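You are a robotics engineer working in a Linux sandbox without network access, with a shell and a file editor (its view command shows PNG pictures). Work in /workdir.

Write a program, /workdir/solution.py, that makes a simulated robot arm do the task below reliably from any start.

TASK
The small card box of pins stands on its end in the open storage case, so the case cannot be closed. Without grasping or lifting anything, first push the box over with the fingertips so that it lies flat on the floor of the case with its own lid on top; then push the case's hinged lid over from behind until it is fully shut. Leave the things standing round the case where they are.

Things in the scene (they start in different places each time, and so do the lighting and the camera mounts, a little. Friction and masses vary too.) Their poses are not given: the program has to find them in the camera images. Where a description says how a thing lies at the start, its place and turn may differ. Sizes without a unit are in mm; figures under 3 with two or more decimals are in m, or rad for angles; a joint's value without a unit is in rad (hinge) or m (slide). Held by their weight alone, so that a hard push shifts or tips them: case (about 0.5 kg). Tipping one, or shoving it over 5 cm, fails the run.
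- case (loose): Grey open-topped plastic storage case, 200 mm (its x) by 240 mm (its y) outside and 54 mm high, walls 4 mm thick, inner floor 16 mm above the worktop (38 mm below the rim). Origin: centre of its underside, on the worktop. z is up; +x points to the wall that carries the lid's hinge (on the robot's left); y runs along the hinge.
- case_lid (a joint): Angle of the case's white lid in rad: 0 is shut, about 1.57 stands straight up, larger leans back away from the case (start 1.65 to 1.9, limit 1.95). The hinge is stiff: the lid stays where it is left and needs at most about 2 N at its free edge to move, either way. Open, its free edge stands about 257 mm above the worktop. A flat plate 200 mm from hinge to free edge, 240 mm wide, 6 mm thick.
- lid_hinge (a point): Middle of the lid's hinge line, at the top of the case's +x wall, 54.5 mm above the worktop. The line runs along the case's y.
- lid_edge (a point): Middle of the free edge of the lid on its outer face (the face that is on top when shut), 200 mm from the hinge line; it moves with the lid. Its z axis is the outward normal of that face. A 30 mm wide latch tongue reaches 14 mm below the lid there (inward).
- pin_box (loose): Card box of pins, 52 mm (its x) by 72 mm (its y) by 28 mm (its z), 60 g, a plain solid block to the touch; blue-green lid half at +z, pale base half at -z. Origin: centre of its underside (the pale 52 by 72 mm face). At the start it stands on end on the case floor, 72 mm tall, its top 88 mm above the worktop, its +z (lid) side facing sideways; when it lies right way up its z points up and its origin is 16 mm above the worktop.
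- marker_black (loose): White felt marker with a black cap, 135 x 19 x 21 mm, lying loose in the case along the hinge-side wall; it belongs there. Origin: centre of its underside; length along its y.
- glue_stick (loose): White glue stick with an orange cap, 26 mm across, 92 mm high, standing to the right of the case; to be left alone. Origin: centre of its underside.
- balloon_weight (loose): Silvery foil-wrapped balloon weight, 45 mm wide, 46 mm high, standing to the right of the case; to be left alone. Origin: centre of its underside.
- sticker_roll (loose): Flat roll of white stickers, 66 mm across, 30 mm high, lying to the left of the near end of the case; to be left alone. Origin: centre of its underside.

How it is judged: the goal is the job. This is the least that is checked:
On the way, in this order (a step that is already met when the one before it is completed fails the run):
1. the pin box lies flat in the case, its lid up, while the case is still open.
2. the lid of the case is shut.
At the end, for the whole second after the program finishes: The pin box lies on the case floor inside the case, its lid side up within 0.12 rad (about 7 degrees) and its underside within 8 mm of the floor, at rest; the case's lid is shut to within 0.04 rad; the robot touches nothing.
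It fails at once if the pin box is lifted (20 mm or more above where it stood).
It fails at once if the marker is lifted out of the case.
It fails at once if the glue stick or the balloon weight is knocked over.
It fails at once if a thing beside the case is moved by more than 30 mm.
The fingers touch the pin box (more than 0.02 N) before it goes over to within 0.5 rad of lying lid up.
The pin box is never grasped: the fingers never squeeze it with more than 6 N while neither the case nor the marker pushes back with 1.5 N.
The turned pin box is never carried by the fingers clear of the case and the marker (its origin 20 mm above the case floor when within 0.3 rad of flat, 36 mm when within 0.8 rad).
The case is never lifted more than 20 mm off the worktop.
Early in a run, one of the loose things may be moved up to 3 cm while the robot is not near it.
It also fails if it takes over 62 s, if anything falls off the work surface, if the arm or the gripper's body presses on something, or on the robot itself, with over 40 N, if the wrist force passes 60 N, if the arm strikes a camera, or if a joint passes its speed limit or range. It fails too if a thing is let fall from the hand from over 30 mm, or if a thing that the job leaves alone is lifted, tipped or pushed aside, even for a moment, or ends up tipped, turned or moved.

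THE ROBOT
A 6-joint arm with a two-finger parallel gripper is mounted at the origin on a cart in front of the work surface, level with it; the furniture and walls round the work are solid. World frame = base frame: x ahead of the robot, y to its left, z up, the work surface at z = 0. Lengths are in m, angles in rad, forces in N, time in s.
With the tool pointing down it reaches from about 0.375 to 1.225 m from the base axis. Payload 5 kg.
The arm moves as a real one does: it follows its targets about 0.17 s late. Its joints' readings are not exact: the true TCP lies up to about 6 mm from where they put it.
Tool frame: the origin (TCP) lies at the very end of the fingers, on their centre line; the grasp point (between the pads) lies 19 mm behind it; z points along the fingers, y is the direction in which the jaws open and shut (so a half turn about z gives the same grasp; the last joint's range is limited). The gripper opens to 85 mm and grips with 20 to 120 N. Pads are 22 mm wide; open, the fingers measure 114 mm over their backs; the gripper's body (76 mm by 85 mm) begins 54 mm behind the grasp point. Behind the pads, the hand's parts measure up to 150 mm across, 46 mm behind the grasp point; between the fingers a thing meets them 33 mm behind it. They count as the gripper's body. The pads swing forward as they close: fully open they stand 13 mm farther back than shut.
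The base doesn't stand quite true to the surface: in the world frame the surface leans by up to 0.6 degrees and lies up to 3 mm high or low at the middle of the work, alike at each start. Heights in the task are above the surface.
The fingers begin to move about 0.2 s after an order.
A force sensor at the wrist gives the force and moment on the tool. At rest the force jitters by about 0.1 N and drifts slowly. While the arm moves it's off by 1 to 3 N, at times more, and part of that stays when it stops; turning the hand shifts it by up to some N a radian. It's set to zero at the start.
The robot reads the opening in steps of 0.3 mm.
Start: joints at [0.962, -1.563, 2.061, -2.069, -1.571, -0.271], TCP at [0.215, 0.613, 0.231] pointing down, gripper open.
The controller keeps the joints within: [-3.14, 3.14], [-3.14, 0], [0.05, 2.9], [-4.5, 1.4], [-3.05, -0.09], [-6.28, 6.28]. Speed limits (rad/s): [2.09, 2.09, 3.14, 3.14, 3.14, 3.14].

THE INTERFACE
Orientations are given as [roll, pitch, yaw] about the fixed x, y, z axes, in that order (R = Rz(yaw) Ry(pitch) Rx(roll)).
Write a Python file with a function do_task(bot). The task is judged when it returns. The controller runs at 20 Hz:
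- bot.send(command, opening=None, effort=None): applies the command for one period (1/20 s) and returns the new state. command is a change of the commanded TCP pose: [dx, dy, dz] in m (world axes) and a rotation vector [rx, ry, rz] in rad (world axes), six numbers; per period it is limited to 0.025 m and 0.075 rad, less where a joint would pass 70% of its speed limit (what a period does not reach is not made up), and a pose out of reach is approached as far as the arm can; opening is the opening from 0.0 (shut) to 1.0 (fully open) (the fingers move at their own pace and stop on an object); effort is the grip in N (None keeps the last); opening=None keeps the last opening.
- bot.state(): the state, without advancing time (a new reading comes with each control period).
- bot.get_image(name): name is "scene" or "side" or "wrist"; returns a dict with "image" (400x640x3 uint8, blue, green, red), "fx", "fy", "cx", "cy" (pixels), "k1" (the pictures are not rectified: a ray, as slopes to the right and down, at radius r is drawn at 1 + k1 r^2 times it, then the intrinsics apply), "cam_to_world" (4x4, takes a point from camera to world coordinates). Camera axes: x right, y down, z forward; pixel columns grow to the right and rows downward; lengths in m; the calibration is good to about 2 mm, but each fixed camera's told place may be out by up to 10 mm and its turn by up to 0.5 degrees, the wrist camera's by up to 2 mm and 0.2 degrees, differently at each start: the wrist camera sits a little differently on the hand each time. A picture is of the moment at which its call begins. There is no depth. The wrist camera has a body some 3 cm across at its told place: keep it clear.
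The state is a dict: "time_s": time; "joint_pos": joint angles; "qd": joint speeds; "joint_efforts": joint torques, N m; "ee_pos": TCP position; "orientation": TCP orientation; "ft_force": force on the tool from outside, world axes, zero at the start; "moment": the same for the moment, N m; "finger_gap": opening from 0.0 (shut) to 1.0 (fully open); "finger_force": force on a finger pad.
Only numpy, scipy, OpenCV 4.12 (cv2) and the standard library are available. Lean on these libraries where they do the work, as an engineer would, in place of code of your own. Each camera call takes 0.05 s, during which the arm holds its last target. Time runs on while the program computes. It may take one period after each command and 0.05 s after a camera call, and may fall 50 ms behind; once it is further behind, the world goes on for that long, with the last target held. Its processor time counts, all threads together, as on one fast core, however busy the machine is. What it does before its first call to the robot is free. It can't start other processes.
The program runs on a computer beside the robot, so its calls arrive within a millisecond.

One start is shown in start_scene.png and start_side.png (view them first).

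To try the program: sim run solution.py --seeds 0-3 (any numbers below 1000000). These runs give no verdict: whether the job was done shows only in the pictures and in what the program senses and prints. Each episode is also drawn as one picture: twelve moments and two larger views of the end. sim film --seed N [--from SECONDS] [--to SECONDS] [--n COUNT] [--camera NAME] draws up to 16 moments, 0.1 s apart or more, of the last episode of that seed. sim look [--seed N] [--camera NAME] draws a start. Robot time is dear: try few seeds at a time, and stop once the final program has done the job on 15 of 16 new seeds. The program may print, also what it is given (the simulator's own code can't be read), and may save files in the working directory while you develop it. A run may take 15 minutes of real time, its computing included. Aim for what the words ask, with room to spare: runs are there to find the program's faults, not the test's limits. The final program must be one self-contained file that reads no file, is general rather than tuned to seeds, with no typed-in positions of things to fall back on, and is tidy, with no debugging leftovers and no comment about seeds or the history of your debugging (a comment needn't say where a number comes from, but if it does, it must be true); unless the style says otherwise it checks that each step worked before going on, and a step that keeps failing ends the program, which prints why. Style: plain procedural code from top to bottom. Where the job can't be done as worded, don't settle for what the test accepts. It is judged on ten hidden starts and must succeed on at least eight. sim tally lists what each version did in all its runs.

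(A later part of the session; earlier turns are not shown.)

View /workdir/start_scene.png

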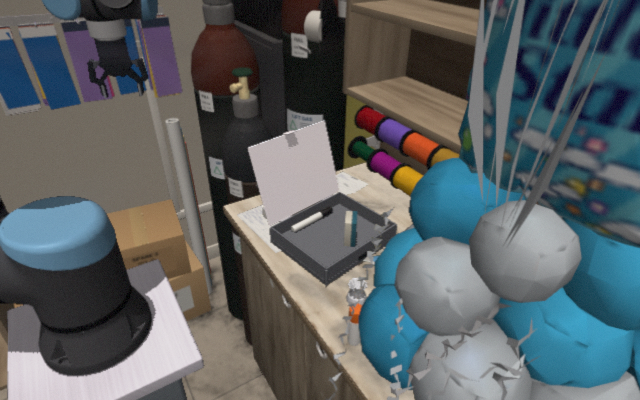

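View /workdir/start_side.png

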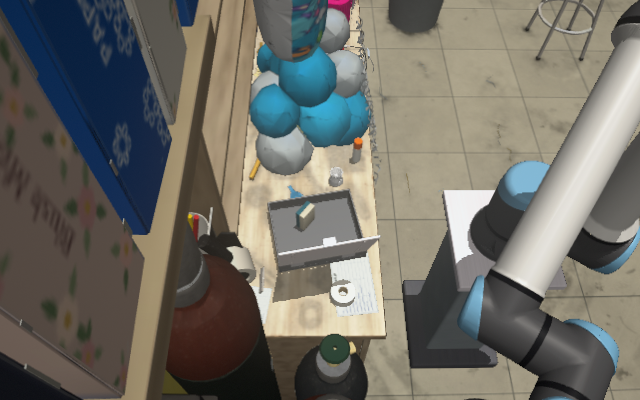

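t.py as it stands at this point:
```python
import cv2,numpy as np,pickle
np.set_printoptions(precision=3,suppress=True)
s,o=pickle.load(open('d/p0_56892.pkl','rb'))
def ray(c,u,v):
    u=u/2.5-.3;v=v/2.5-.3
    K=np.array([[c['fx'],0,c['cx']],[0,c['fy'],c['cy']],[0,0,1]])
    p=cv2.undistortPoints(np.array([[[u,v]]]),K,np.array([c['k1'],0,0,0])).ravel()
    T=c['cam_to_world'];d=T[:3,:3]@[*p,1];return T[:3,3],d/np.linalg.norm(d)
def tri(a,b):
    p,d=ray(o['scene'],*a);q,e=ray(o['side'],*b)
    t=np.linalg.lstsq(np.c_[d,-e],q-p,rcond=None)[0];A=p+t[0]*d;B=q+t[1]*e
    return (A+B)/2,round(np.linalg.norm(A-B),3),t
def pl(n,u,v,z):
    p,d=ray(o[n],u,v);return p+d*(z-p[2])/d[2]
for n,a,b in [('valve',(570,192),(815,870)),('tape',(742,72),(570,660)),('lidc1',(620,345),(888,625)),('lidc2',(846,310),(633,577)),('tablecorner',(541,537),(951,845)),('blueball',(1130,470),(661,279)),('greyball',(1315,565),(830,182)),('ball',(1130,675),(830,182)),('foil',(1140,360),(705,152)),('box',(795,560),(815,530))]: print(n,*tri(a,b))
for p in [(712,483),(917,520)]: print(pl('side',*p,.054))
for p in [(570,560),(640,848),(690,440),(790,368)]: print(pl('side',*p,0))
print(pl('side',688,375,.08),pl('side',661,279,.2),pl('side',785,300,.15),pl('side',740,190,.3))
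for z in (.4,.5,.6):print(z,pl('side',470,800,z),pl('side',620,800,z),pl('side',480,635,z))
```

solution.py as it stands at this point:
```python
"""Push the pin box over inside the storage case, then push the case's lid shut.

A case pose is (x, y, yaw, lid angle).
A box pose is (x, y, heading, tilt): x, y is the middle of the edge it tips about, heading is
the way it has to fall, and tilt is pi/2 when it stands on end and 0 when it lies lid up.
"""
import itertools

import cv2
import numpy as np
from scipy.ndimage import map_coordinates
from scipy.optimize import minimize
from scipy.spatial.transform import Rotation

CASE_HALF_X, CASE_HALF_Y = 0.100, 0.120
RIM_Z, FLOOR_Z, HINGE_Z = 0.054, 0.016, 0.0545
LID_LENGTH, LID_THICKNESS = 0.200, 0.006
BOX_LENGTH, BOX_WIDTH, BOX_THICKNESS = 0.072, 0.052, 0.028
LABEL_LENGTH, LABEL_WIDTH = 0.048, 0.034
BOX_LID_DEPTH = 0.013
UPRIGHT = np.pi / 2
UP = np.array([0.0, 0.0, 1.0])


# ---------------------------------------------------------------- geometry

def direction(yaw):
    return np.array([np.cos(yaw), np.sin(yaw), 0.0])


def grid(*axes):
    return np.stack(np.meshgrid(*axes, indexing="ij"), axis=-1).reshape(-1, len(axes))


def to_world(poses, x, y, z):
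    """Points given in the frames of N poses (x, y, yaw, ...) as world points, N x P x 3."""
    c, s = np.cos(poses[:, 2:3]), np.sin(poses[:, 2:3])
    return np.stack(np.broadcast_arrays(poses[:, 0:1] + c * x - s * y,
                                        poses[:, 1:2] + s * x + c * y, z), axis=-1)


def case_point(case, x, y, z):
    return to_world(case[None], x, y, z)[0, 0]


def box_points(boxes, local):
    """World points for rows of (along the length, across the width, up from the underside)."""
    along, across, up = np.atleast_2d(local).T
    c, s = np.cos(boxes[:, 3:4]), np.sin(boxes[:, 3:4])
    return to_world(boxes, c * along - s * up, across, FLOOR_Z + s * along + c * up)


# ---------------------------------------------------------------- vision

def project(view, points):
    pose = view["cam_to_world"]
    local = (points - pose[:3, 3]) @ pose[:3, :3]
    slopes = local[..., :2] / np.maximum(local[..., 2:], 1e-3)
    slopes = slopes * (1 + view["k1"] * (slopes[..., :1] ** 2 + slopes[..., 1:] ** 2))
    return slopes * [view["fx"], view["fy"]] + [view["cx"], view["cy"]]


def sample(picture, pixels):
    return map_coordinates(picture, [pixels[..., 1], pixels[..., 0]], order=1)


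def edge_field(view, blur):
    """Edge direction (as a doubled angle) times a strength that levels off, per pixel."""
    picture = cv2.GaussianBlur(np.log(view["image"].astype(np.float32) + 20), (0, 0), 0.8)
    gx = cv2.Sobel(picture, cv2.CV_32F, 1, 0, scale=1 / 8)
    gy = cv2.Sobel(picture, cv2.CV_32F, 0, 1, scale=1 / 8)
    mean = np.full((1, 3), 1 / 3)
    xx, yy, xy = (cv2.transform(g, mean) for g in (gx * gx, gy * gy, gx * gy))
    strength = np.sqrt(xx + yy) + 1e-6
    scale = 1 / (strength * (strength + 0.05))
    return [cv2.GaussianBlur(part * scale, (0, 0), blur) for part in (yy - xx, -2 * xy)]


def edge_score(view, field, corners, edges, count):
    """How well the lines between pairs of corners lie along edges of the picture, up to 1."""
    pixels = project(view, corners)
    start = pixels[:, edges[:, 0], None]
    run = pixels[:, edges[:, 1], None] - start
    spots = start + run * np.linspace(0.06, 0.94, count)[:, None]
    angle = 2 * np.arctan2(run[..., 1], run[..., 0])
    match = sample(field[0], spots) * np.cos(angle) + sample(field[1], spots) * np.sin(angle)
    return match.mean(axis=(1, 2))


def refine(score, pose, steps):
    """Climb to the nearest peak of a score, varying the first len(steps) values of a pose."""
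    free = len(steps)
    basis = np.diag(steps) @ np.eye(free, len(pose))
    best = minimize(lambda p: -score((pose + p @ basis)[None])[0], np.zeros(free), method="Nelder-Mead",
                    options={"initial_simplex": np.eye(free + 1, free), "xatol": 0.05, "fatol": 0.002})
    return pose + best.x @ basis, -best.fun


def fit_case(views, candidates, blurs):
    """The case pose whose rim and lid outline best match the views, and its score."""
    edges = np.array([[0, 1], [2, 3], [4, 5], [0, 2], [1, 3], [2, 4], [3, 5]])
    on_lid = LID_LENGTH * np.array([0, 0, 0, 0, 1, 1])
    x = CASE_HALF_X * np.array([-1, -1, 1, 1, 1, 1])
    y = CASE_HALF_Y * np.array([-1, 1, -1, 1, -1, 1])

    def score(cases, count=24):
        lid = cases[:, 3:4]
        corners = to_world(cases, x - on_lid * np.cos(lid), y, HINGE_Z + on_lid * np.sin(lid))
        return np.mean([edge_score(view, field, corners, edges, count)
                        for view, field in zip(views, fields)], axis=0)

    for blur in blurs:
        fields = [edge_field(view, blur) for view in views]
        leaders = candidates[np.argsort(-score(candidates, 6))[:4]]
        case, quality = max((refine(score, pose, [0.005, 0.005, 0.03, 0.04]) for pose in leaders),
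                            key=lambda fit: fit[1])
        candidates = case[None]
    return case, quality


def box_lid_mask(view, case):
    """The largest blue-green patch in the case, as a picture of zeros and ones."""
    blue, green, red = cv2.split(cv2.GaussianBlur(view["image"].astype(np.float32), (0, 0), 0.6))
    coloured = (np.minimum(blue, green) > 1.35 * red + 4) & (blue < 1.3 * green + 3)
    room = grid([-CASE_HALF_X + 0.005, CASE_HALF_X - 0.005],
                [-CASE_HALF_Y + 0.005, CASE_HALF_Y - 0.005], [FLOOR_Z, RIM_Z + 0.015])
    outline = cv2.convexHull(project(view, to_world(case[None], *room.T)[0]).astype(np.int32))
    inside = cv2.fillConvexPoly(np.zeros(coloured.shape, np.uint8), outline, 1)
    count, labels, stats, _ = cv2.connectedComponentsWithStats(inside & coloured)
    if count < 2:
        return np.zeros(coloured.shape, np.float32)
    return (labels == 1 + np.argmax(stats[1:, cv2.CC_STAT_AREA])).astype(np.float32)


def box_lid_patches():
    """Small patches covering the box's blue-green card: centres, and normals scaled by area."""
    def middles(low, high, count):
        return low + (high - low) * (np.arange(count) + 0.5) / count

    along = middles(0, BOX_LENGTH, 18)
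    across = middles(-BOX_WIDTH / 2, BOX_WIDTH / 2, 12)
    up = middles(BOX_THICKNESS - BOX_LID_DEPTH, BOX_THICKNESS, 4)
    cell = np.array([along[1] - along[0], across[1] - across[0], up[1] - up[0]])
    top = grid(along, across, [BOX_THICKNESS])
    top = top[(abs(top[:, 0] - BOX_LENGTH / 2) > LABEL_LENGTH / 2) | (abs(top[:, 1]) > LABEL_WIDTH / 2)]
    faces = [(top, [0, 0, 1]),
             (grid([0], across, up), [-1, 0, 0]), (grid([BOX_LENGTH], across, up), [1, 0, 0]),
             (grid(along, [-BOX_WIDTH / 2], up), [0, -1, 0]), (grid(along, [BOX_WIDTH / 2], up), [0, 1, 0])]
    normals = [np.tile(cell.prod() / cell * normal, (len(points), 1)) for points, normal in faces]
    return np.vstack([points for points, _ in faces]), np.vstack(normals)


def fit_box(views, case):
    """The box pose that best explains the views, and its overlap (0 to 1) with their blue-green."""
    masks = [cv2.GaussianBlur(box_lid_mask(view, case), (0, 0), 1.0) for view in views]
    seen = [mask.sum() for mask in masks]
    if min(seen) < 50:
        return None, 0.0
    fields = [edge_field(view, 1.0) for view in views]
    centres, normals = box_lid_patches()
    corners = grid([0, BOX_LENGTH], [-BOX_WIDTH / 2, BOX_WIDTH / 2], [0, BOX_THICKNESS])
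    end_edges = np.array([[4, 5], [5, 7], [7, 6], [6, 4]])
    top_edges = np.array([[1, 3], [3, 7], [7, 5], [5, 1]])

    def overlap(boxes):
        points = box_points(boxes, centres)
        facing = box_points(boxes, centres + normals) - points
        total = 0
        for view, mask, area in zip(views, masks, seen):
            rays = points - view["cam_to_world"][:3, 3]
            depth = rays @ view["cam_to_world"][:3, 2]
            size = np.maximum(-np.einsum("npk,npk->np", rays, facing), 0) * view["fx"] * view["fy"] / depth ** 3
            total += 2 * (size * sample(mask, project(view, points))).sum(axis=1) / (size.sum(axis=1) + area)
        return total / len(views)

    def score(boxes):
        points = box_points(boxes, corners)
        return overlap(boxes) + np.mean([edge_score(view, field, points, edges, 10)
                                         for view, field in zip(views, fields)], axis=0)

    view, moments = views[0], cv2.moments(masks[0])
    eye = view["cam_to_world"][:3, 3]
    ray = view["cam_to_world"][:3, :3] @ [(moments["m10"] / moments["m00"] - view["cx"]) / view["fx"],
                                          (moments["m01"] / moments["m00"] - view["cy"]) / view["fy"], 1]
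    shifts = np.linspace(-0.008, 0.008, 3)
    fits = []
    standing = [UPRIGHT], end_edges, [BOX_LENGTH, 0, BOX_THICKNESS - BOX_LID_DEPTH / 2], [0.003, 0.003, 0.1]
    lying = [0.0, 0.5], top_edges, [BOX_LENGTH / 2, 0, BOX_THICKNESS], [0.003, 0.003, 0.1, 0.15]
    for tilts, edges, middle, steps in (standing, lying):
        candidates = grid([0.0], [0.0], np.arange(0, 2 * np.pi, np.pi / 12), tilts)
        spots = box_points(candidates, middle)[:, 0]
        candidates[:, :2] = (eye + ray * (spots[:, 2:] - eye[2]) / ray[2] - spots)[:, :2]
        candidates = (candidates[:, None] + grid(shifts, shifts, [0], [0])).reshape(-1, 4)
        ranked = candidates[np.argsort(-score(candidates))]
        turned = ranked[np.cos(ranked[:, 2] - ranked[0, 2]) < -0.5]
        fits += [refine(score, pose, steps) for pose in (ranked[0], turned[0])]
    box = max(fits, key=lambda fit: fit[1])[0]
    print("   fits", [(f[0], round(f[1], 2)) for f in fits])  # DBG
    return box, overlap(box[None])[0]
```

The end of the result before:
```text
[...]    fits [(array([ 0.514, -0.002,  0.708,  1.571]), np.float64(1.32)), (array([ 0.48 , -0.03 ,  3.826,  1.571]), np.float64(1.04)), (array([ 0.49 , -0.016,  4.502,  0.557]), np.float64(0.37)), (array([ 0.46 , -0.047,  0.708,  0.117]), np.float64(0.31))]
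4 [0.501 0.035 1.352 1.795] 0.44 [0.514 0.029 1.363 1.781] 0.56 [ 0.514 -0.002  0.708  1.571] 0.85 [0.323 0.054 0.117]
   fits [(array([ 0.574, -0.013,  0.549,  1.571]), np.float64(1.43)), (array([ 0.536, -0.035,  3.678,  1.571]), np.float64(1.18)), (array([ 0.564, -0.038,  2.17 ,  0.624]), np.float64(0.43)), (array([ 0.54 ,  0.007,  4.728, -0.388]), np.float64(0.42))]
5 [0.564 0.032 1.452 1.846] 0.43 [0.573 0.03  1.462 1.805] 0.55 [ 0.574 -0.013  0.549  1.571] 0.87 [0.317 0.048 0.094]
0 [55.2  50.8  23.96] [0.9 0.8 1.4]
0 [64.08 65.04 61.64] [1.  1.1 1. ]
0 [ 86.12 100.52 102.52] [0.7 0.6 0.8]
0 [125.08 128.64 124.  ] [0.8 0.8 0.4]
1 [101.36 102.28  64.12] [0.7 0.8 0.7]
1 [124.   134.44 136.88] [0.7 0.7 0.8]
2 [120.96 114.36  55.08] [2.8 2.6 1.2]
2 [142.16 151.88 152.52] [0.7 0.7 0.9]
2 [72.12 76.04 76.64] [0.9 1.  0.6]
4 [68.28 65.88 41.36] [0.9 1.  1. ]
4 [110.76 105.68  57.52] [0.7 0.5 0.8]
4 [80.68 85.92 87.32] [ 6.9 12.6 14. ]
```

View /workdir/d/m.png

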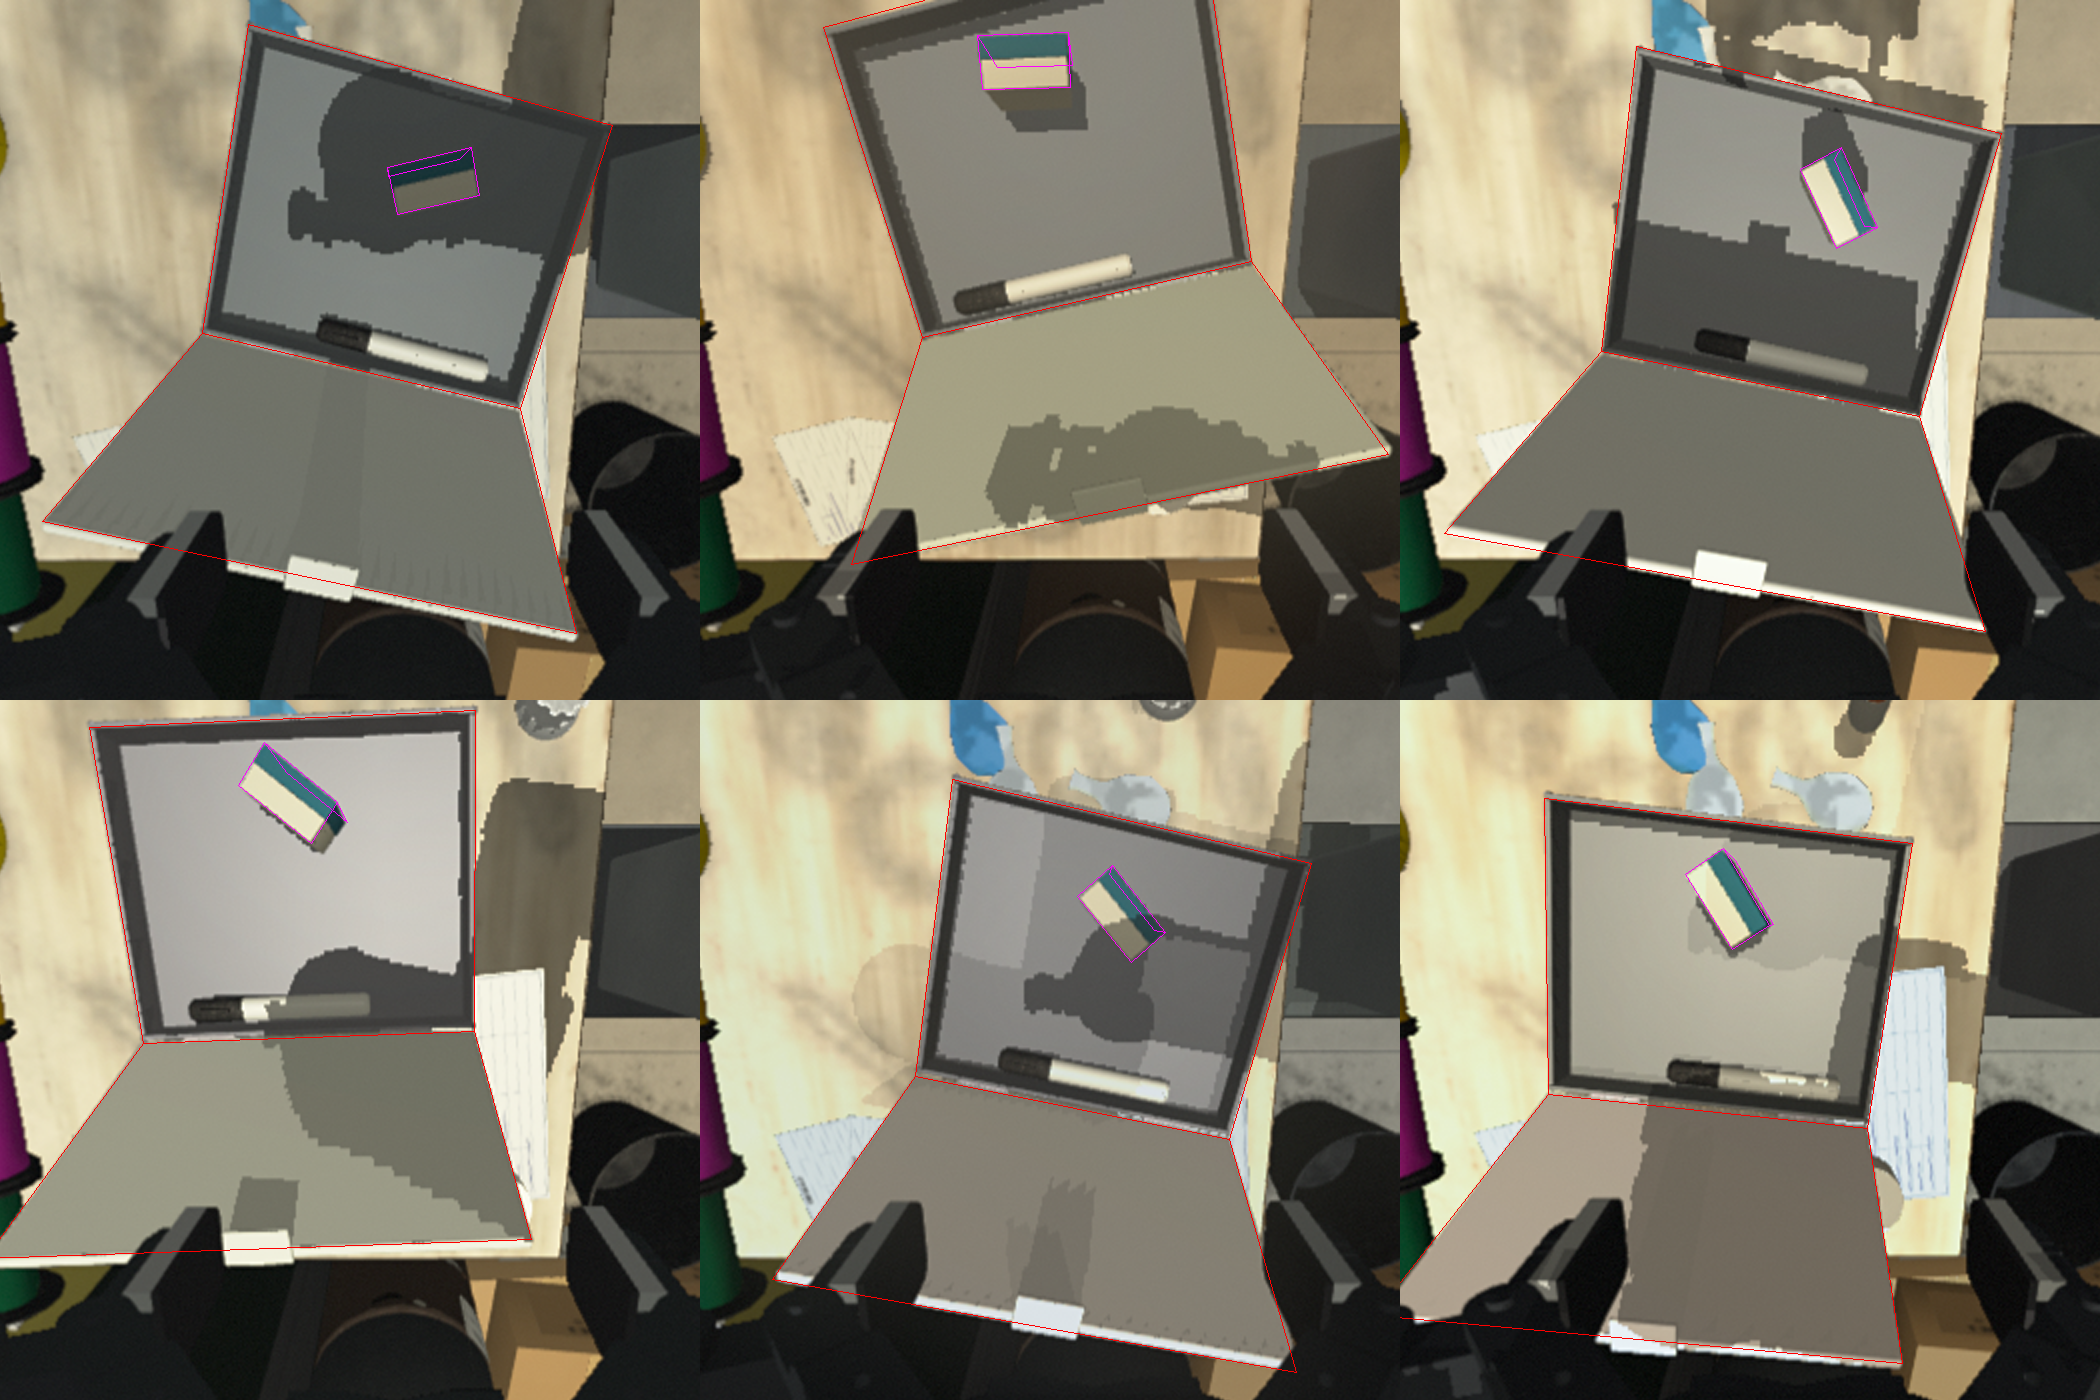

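```bash
cd /workdir; cat >> t.py <<'E'
print()
o['side']=pickle.load(open('d/s0.pkl','rb'))[2]['wrist']
for a,b in [((925,315),(60,280)),((905,395),(118,243)),((990,345),(30,180)),((970,430),(104,150))]: print(*tri(a,np.array(b)*2.5))
E
python3 t.py | tail -4
```

```text
[0.82  0.176 0.182] 0.007 [1.252 0.456]
[0.804 0.176 0.09 ] 0.015 [1.279 0.51 ]
[0.814 0.06  0.186] 0.003 [1.168 0.416]
[0.784 0.042 0.105] 0.014 [1.172 0.455]
```

```bash
cd /workdir; python3 - <<'E'
s=open('solution.py').read()
s=s.replace("import itertools\n\n","").replace("1.35 * red + 4","1.22 * red + 4").replace("BOX_LID_DEPTH = 0.013","BOX_LID_DEPTH = 0.012")
s=s.replace('''UP = np.array([0.0, 0.0, 1.0])
''','''UP = np.array([0.0, 0.0, 1.0])

PERIOD = 0.05
FINGER_BACK = 0.007   # from the TCP to the back of a shut fingertip
CAMERA_REACH = 0.077  # from the tool's axis to the wrist camera, along the tool's x
TRAVEL_Z = 0.305      # the fingertips clear the open lid
HOVER_Z = 0.135       # the fingertips clear the standing box
FLAT_TILT = 0.10
SHUT_ANGLE = 0.025
''')
s+='''

# ---------------------------------------------------------------- motion

def hold(bot, periods, opening=None):
    for _ in range(periods):
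        state = bot.send(np.zeros(6), opening)
    return state


def move(bot, waypoints, yaw=None, speed=0.22, force_limit=15.0):
    """Take the TCP, pointing down, through waypoints and let it settle; back off if it is blocked."""
    start = bot.state()
    path = np.vstack([start["ee_pos"], waypoints])
    distance = np.r_[0, np.cumsum(np.linalg.norm(np.diff(path, axis=0), axis=1))]
    turn = 0.0
    if yaw is not None:
        # The long way round if need be, so that the camera never swings past world +y.
        now, goal = (np.array([start["orientation"][2], yaw]) - np.pi / 2) % (2 * np.pi)
        turn = goal - now
    count = int(max(distance[-1] / speed, abs(turn) / 0.9, 0.5) / PERIOD) + 1
    share = (1 - np.cos(np.linspace(0, np.pi, count + 1))) / 2
    poses = np.column_stack([np.interp(share * distance[-1], distance, axis) for axis in path.T]
                            + [np.outer(share * turn, UP)])
    commands = np.diff(poses, axis=0)
    for done, command in enumerate(commands):
        force = np.linalg.norm(bot.send(command)["ft_force"] - start["ft_force"])
        if force > force_limit:
            for undo in commands[done::-1][:15]:
                bot.send(-undo)
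            raise RuntimeError(f"the hand met an obstacle ({force:.0f} N)")
    hold(bot, 7)


def press_down(bot, force, lowest):
    """Lower the fingertips slowly until they bear that much more; returns their height then."""
    rest = np.mean([hold(bot, 1)["ft_force"][2] for _ in range(3)])
    step = np.r_[-0.008 * PERIOD * UP, 0, 0, 0]
    state = bot.state()
    while state["ft_force"][2] - rest < force:
        if state["ee_pos"][2] < lowest:
            raise RuntimeError("the fingertips found nothing to press on")
        state = bot.send(step)
    bot.send(-3 * step)  # the target runs ahead of the arm: take that lead back
    hold(bot, 5)
    return state["ee_pos"][2]


def rise(bot, height):
    move(bot, np.r_[bot.state()["ee_pos"][:2], height])


# ---------------------------------------------------------------- steps

def find_case(bot):
    """A first pose of the case from the fixed cameras, searched for over the worktop."""
    candidates = grid(np.arange(0.40, 0.72, 0.012), np.arange(-0.20, 0.22, 0.012),
                      np.pi / 2 + np.linspace(-0.6, 0.6, 13), [1.68, 1.78, 1.88])
    for _ in range(3):
        case, quality = fit_case([bot.get_image("scene"), bot.get_image("side")], candidates, [4, 2])
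        print("coarse", case, quality)  # DBG
        if quality > 0.18:
            return case
    raise RuntimeError("the fixed cameras do not show the open case")


def survey(bot, case):
    """Poses of the case and the box from two wrist pictures taken above the case."""
    shifts = np.linspace(-0.048, 0.048, 13)
    for _ in range(2):
        views = []
        for x, y in ((0.0, 0.06), (-0.04, -0.04)):
            move(bot, case_point(case, x + CAMERA_REACH, y, TRAVEL_Z), case[2] + np.pi)
            views.append(bot.get_image("wrist"))
        nearby = case + grid(shifts, shifts, np.linspace(-0.2, 0.2, 9), [-0.06, 0, 0.06])
        found, quality = fit_case(views, nearby, [3, 1])
        box, overlap = fit_box(views, found)
        print("survey", bot.state()["time_s"], found, quality, box, overlap)  # DBG
        if quality > 0.3 and overlap > 0.5:
            return found, box
    raise RuntimeError("the wrist camera does not show the case with the pin box standing or lid up in it")


def hand_yaw(case, spot, heading):
    """The yaw that puts a finger's back toward the heading and the camera over mid-case."""
    return min((heading - np.pi / 2, heading + np.pi / 2),
               key=lambda yaw: abs((spot + CAMERA_REACH * direction(yaw) - case_point(case, -0.02, 0, 0))
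                                   @ direction(case[2])))


def tipping_path(box):
    """TCP path that meets the box's lid near its top and follows that spot past the balance point."""
    forward = direction(box[2])
    stages = grid(box[:1], box[1:2], box[2:3], np.linspace(UPRIGHT, UPRIGHT - 0.65, 8))
    arc = box_points(stages, [BOX_LENGTH - 0.014, 0, BOX_THICKNESS])[:, 0] - FINGER_BACK * forward
    return np.vstack([arc[0] - 0.016 * forward, arc])


def tip_box(bot, case, box):
    """Push the standing box over, once a close look has confirmed where it stands."""
    for _ in range(3):
        hover = np.r_[tipping_path(box)[0, :2], HOVER_Z]
        yaw = hand_yaw(case, hover, box[2])
        move(bot, np.r_[hover[:2], TRAVEL_Z - 0.05], yaw)
        move(bot, hover)
        box, overlap = fit_box([bot.get_image("wrist")], case)
        print("close", bot.state()["time_s"], box, overlap)  # DBG
        if overlap < 0.5 or box[3] != UPRIGHT:
            return
        path = tipping_path(box)
        if np.linalg.norm(path[0, :2] - hover[:2]) < 0.015 and abs(np.cos(yaw - box[2])) < 0.15:
            move(bot, [path[0] + 0.035 * UP, path[0]], speed=0.06, force_limit=8.0)
            move(bot, path[1:], speed=0.025, force_limit=8.0)
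            return
        rise(bot, TRAVEL_Z)


def slide_box_free(bot, case, box):
    """Press on a box that has landed propped up and slide it back off what holds it."""
    spot = box_points(box[None], [0.02, 0, BOX_THICKNESS])[0, 0] - FINGER_BACK * direction(box[2])
    move(bot, np.r_[spot[:2], TRAVEL_Z - 0.05], hand_yaw(case, spot, box[2]))
    move(bot, spot + 0.015 * UP)
    press_down(bot, 1.5, spot[2] - 0.015)
    move(bot, bot.state()["ee_pos"] - 0.025 * direction(box[2]), speed=0.02)


def lid_point(case, angle, radius):
    """Where the TCP is when a fingertip's back touches the lid's outer face at that radius."""
    return case_point(case, CASE_HALF_X - radius * np.cos(angle) + LID_THICKNESS * np.sin(angle) + FINGER_BACK,
                      0.03, HINGE_Z + radius * np.sin(angle) + LID_THICKNESS * np.cos(angle))


def shut_lid(bot, case):
    """Sweep the lid over from behind, press it home and feel that it lies level."""
    behind = lid_point(case, case[3], LID_LENGTH) + 0.022 * direction(case[2])
    move(bot, np.r_[behind[:2], TRAVEL_Z], case[2] + np.pi / 2)
    move(bot, behind - 0.02 * UP, speed=0.08, force_limit=8.0)
    # The fingertips slide toward the hinge as they go, so friction holds the case down.
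    sweep = np.linspace([np.pi / 2, 0.175], [0.13, 0.155], 30)
    move(bot, [lid_point(case, angle, radius) for angle, radius in sweep], speed=0.065)

    outer, inner = lid_point(case, 0, 0.155), lid_point(case, 0, 0.035)
    for _ in range(2):
        outer_z = press_down(bot, 5.0, outer[2] - 0.015)
        move(bot, [np.r_[spot[:2], outer_z + 0.008] for spot in (outer, inner)], speed=0.1)
        inner_z = press_down(bot, 5.0, inner[2] - 0.015)
        angle = (outer_z - inner_z) / np.linalg.norm(outer - inner)
        print("lid", outer_z, inner_z, angle)  # DBG
        if abs(angle) < SHUT_ANGLE:
            rise(bot, HOVER_Z)
            return
        move(bot, [np.r_[spot[:2], outer_z + 0.008] for spot in (inner, outer)], speed=0.1)
    raise RuntimeError(f"the lid stays {angle:.3f} rad open")


def do_task(bot):
    try:
        hold(bot, 1, opening=0.0)
        case = find_case(bot)
        rise(bot, TRAVEL_Z)
        case, box = survey(bot, case)
        for _ in range(3):
            if box[3] > 1.2:
                tip_box(bot, case, box)
            else:
                slide_box_free(bot, case, box)
            rise(bot, TRAVEL_Z)
            case, box = survey(bot, case)
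            if abs(box[3]) < FLAT_TILT:
                break
        else:
            raise RuntimeError("the pin box does not lie flat after three pushes")
        shut_lid(bot, case)
        print("Done: the pin box lies lid up and the case is shut.")
    except RuntimeError as reason:
        print(f"Stopped: {reason}.")
'''
open('solution.py','w').write(s)
E
cat > wrap.txt <<'E'

import pickle, types
_do=do_task
def do_task(bot):
    np.set_printoptions(precision=3,suppress=True,linewidth=200,legacy='1.25')
    S=[];V=[]
    def send(*a,**k):
        s=bot.send(*a,**k);S.append(s);return s
    def gi(n):
        v=bot.get_image(n);V.append((bot.state()['time_s'],n,v));return v
    try: _do(types.SimpleNamespace(send=send,get_image=gi,state=bot.state))
    finally:
        for n in ('scene','side','wrist'): gi(n)
        k=int(abs(V[0][2]['cam_to_world'][0][3])*1e6); print('log',k)
        pickle.dump((S,V),open('d/r_%d.pkl'%k,'wb'))
E
cat solution.py wrap.txt > dev.py; sim run dev.py --seeds 0
```

```text
seed 0: ran (37.0 s, 1.15 s of it while the program computed)
  peaks (forces smoothed over 0.04 s; joint_speed as a share of its limit): {'wrist_N': 24.64, 'joint_speed': 0.52}
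  printed:
    coarse [0.509 0.012 1.284 1.829] 0.3494421043193967
       fits [(array([ 0.493, -0.017,  1.783,  1.571]), 1.37), (array([ 0.502, -0.06 ,  4.933,  1.571]), 1.08), (array([ 0.497, -0.033,  4.952,  0.747]), 0.3), (array([ 0.496, -0.065,  1.522,  0.859]), 0.63)]
    survey 6.625 [0.518 0.001 1.329 1.81 ] 0.5239651091711002 [ 0.493 -0.017  1.783  1.571] 0.9307873538878706
       fits [(array([ 0.491, -0.019,  1.786,  1.571]), 1.46), (array([ 0.501, -0.062,  4.913,  1.571]), 1.18), (array([ 0.512, -0.033,  3.409,  0.496]), 0.46), (array([ 0.477, -0.045,  6.022,  0.55 ]), 0.47)]
    close 10.375 [ 0.491 -0.019  1.786  1.571] 0.9390498409106528
       fits [(array([0.496, 0.018, 0.217, 1.571]), 0.72), (array([0.47 , 0.012, 3.377, 1.571]), 0.58), (array([ 0.477,  0.056,  4.927, -0.044]), 1.52), (array([ 0.493, -0.016,  1.788, -0.03 ]), 1.51)]
    survey 19.8 [0.519 0.001 1.332 1.807] 0.5085649111164942 [ 0.477  0.056  4.927 -0.044] 0.9025425587708924
    lid 0.06109844180014675 0.06097627341142794 0.0010180699059901082
    Done: the pin box lies lid up and the case is shut.
    log 56892
seed 0 drawn, picture: /workdir/pics/film_8_0.png
1 run
```

View /workdir/pics/film_8_0.png

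```bash
cd /workdir; cat > lg.py <<'E'
import pickle,sys,numpy as np,cv2
np.set_printoptions(precision=4,suppress=True,linewidth=200)
S,V=pickle.load(open(f'd/r_{sys.argv[1]}.pkl','rb'))
a,b,st=float(sys.argv[2]),float(sys.argv[3]),int(sys.argv[4])
for s in [s for s in S if a<=s['time_s']<=b][::st]: print(round(s['time_s'],2),s['ee_pos'],s['ft_force'].round(1))
I=[v['image'] for t,n,v in V if n=='wrist']
if len(I)%2:I.append(I[0]*0)
cv2.imwrite('d/m.png',np.vstack([np.hstack(I[k:k+2]) for k in range(0,len(I),2)]))
E
python3 lg.py 56892 12 15.5 4; echo; python3 lg.py 56892 23 30 6; echo;python3 lg.py 56892 30.5 33.3 1
```

View /workdir/d/m.png

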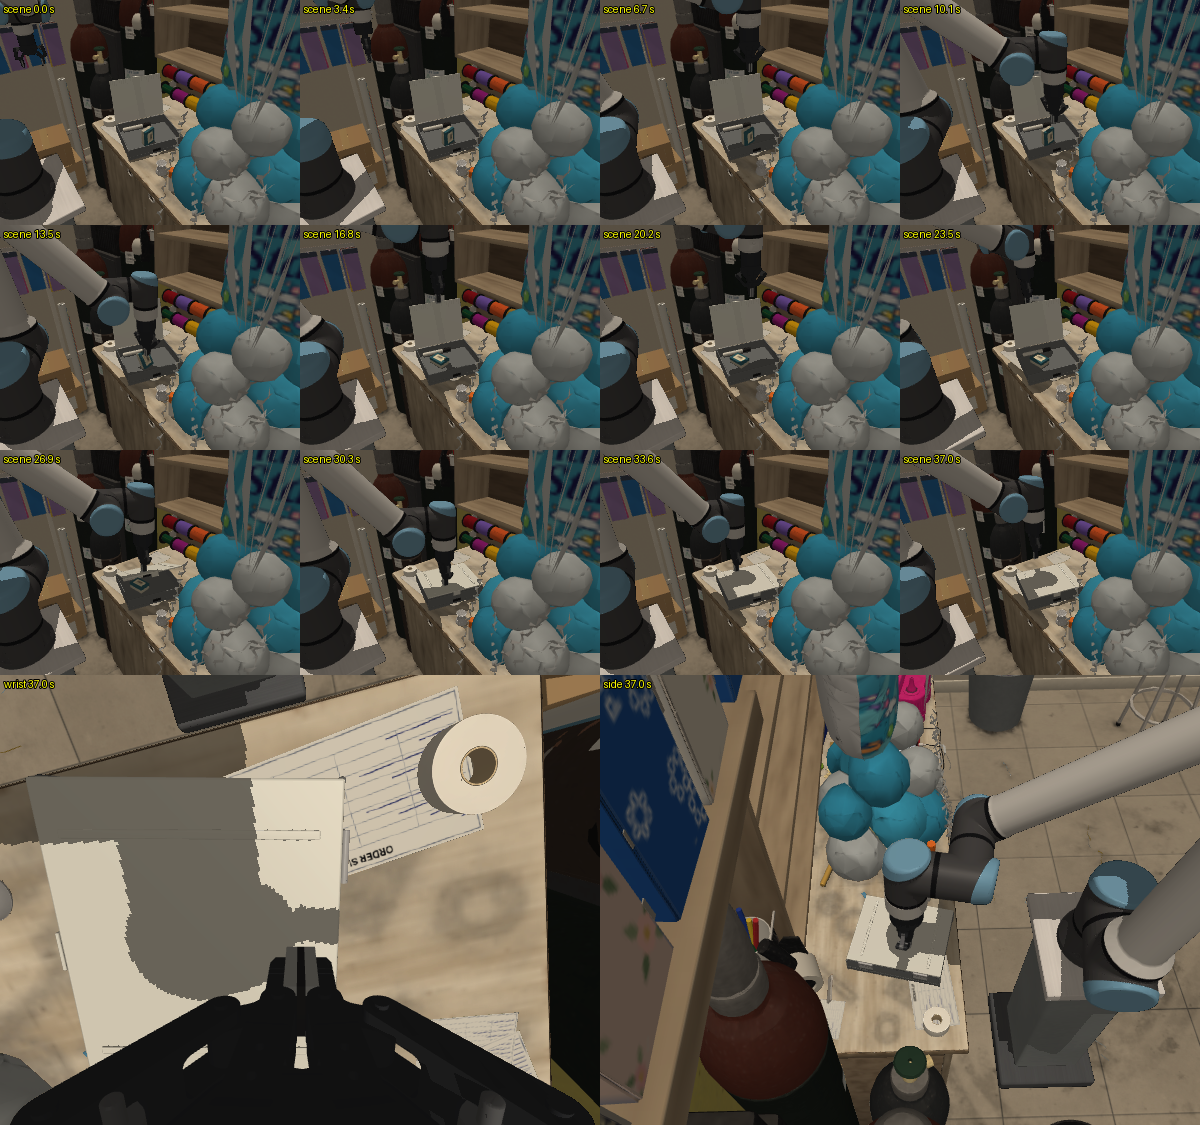

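```text
12.03 [ 0.5023 -0.0686  0.0739] [ 1.6 -1.4 -0.1]
12.22 [ 0.5019 -0.0667  0.0739] [ 1.5 -1.3  0.3]
12.43 [ 0.5011 -0.063   0.0739] [ 1.  -0.7 -0. ]
12.62 [ 0.5    -0.0578  0.0739] [ 1.4 -1.2  0.2]
12.82 [ 0.4986 -0.0515  0.075 ] [ 1.5 -1.3 -0.1]
13.03 [ 0.4971 -0.0447  0.0773] [ 1.9 -2.1 -0.1]
13.22 [ 0.4956 -0.0374  0.0791] [ 1.3 -1.4  0. ]
13.43 [ 0.494  -0.0303  0.08  ] [ 1.6 -0.5  0.7]
13.62 [ 0.4926 -0.024   0.0802] [ 0.9 -1.1 -0.5]
13.82 [ 0.4915 -0.0189  0.0798] [ 0.9 -1.3 -0.1]
14.03 [ 0.4907 -0.0154  0.0793] [ 1.  -1.2  0. ]
14.22 [ 0.4904 -0.0138  0.0791] [ 1.5 -0.9 -0. ]
14.43 [ 0.4903 -0.0135  0.079 ] [ 1.4 -1.2 -0. ]
14.62 [ 0.4902 -0.0134  0.08  ] [ 1.3 -1.5 -0.8]
14.82 [ 0.4902 -0.0135  0.0994] [-0.2 -0.6 -0.9]
15.03 [ 0.4909 -0.0138  0.1479] [ 0.5 -2.3 -2. ]
15.22 [ 0.4915 -0.014   0.2116] [ 2.1 -0.  -0.1]
15.43 [ 0.4913 -0.0139  0.2686] [ 2.9 -0.8  1.5]

23.0 [0.5325 0.1849 0.2298] [-3.1 -1.7 -0.2]
23.3 [0.5326 0.1849 0.2276] [-2.4 -1.6  0.2]
23.6 [0.5323 0.1835 0.2276] [-1.9 -1.5  0.2]
23.9 [0.5307 0.177  0.2277] [-2.  -1.3 -0.1]
24.2 [0.5279 0.165  0.2282] [-2.   0.   1.9]
24.5 [0.5238 0.148  0.2287] [-2.3 -1.2  1.2]
24.8 [0.5185 0.1265 0.2292] [-3.3 -0.7  1.3]
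25.1 [0.5125 0.1015 0.2276] [-2.4 -0.3  0.8]
25.4 [0.5059 0.0747 0.2212] [-2.8 -0.3  1.6]
25.7 [0.4995 0.048  0.2097] [-3.4 -1.7  1.7]
26.0 [0.4935 0.0233 0.1932] [-3.2 -1.8  1.5]
26.3 [0.4884 0.0026 0.173 ] [-2.1 -1.3  0.6]
26.6 [ 0.4844 -0.0133  0.151 ] [-3.1 -1.3  2.2]
26.9 [ 0.4817 -0.0243  0.1295] [-3.  -1.6  0.1]
27.2 [ 0.4801 -0.0309  0.1103] [-3.4 -2.3  1. ]
27.5 [ 0.4792 -0.0343  0.0951] [-2.2 -1.3  1.5]
27.8 [ 0.4788 -0.0357  0.0852] [-2.2 -1.5  0.6]
28.1 [ 0.4787 -0.0362  0.0809] [-2.2 -2.   0.6]
28.4 [ 0.4787 -0.0362  0.0805] [-2.5 -1.9  0.6]
28.7 [ 0.4787 -0.0362  0.08  ] [-2.3 -1.8  0.9]
29.0 [ 0.4787 -0.0362  0.0778] [-2.  -2.   0.9]
29.3 [ 0.4787 -0.0362  0.0754] [-2.8 -2.1  0.8]
29.6 [ 0.4787 -0.0362  0.073 ] [-2.8 -1.6  0.1]
29.9 [ 0.4787 -0.0362  0.0706] [-2.2 -1.7  0. ]

30.5 [ 0.4787 -0.0362  0.0658] [-2.2 -1.9  0.5]
30.55 [ 0.4787 -0.0362  0.0654] [-2.4 -2.3  0.5]
30.6 [ 0.4787 -0.0362  0.065 ] [-2.3 -2.2  0.6]
30.65 [ 0.4787 -0.0362  0.0646] [-2.5 -2.   0.4]
30.7 [ 0.4787 -0.0362  0.0642] [-2.6 -1.8  0.6]
30.75 [ 0.4787 -0.0362  0.0638] [-2.9 -1.6  0.6]
30.8 [ 0.4787 -0.0362  0.0634] [-2.5 -1.8  0.6]
30.85 [ 0.4787 -0.0363  0.063 ] [-2.3 -1.7  0.7]
30.9 [ 0.4787 -0.0362  0.0626] [-2.4 -2.1  0.7]
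30.95 [ 0.4787 -0.0362  0.0622] [-2.7 -2.1  1.2]
31.0 [ 0.4787 -0.0362  0.0618] [-2.6 -1.9  0.8]
31.05 [ 0.4787 -0.0362  0.0613] [-3.3 -1.9  3.9]
31.1 [ 0.4788 -0.0363  0.0611] [-8.7 -0.  17.4]
31.15 [ 0.4791 -0.0364  0.061 ] [-10.6   1.   24. ]
31.2 [ 0.4792 -0.0365  0.061 ] [-10.1   1.   23.1]
31.25 [ 0.4793 -0.0365  0.0611] [-8.2  0.2 17.9]
31.3 [ 0.4792 -0.0365  0.0611] [-6.3 -0.4 14. ]
31.35 [ 0.4792 -0.0364  0.0612] [-4.9 -1.1 11.4]
31.4 [ 0.4792 -0.0364  0.0612] [-4.3 -1.3 10.1]
31.45 [ 0.4792 -0.0365  0.0612] [-3.7 -1.5  9.4]
31.5 [ 0.4791 -0.0364  0.0613] [-2.3 -1.3  6.6]
31.55 [ 0.479  -0.0364  0.0615] [-2.  -1.6  0.2]
31.6 [ 0.4786 -0.0365  0.062 ] [-2.5 -1.9 -0.2]
31.65 [ 0.4783 -0.0368  0.0633] [-2.3 -1.4  0. ]
31.7 [ 0.4782 -0.0366  0.065 ] [-2.6 -2.   0.3]
31.75 [ 0.4785 -0.0356  0.0665] [-2.7 -1.7  1. ]
31.8 [ 0.4791 -0.0331  0.0674] [-2.  -2.1  0.2]
31.85 [ 0.48   -0.0295  0.068 ] [-2.7 -1.   0. ]
31.9 [ 0.4811 -0.0249  0.0683] [-2.7 -2.1 -0.4]
31.95 [ 0.4824 -0.0195  0.0685] [-3.7 -2.1 -0.5]
32.0 [ 0.4839 -0.0135  0.0686] [-2.9 -2.2 -0. ]
32.05 [ 0.4855 -0.007   0.0686] [-2.1 -0.7  0.9]
32.1 [ 0.4871 -0.0001  0.0687] [-2.9 -1.5  0.1]
32.15 [0.4889 0.0069 0.0687] [-3.  -1.3  0.9]
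32.2 [0.4907 0.0142 0.0687] [-2.3 -1.8 -0.3]
32.25 [0.4924 0.0215 0.0687] [-1.4 -1.3 -1.4]
32.3 [0.4943 0.0287 0.0687] [-1.3 -1.9 -1. ]
32.35 [0.4959 0.0358 0.0687] [-2.5 -2.5 -1. ]
32.4 [0.4976 0.0426 0.0687] [-2.3 -1.   0.6]
32.45 [0.4991 0.049  0.0687] [-2.9 -1.1  0.9]
32.5 [0.5005 0.0549 0.0687] [-1.6  0.4  1. ]
32.55 [0.5018 0.0602 0.0687] [-2.7 -1.1  0.5]
32.6 [0.5029 0.0649 0.0687] [-2.4 -2.2  0.7]
32.65 [0.5039 0.0689 0.0687] [-1.9 -1.9  0.1]
32.7 [0.5046 0.0722 0.0687] [-1.6 -0.8  0.6]
32.75 [0.5052 0.0746 0.0687] [-1.8 -1.1  0.9]
32.8 [0.5056 0.0762 0.0687] [-2.3 -1.4  0.3]
32.85 [0.5058 0.0772 0.0687] [-2.5 -1.7 -0. ]
32.9 [0.506  0.0778 0.0687] [-2.2 -1.6  0.2]
32.95 [0.506  0.0782 0.0687] [-2.4 -1.6  0.1]
33.0 [0.5061 0.0783 0.0687] [-2.6 -1.7  0.3]
33.05 [0.5061 0.0785 0.0687] [-2.4 -1.5  0.3]
33.1 [0.5061 0.0785 0.0687] [-2.4 -1.5  0.4]
33.15 [0.5061 0.0785 0.0687] [-2.3 -1.6  0.3]
33.2 [0.5061 0.0786 0.0687] [-2.4 -1.7  0.3]
33.25 [0.5062 0.0786 0.0687] [-2.4 -1.6  0.3]
33.3 [0.5061 0.0786 0.0686] [-2.4 -1.5  0.3]
```

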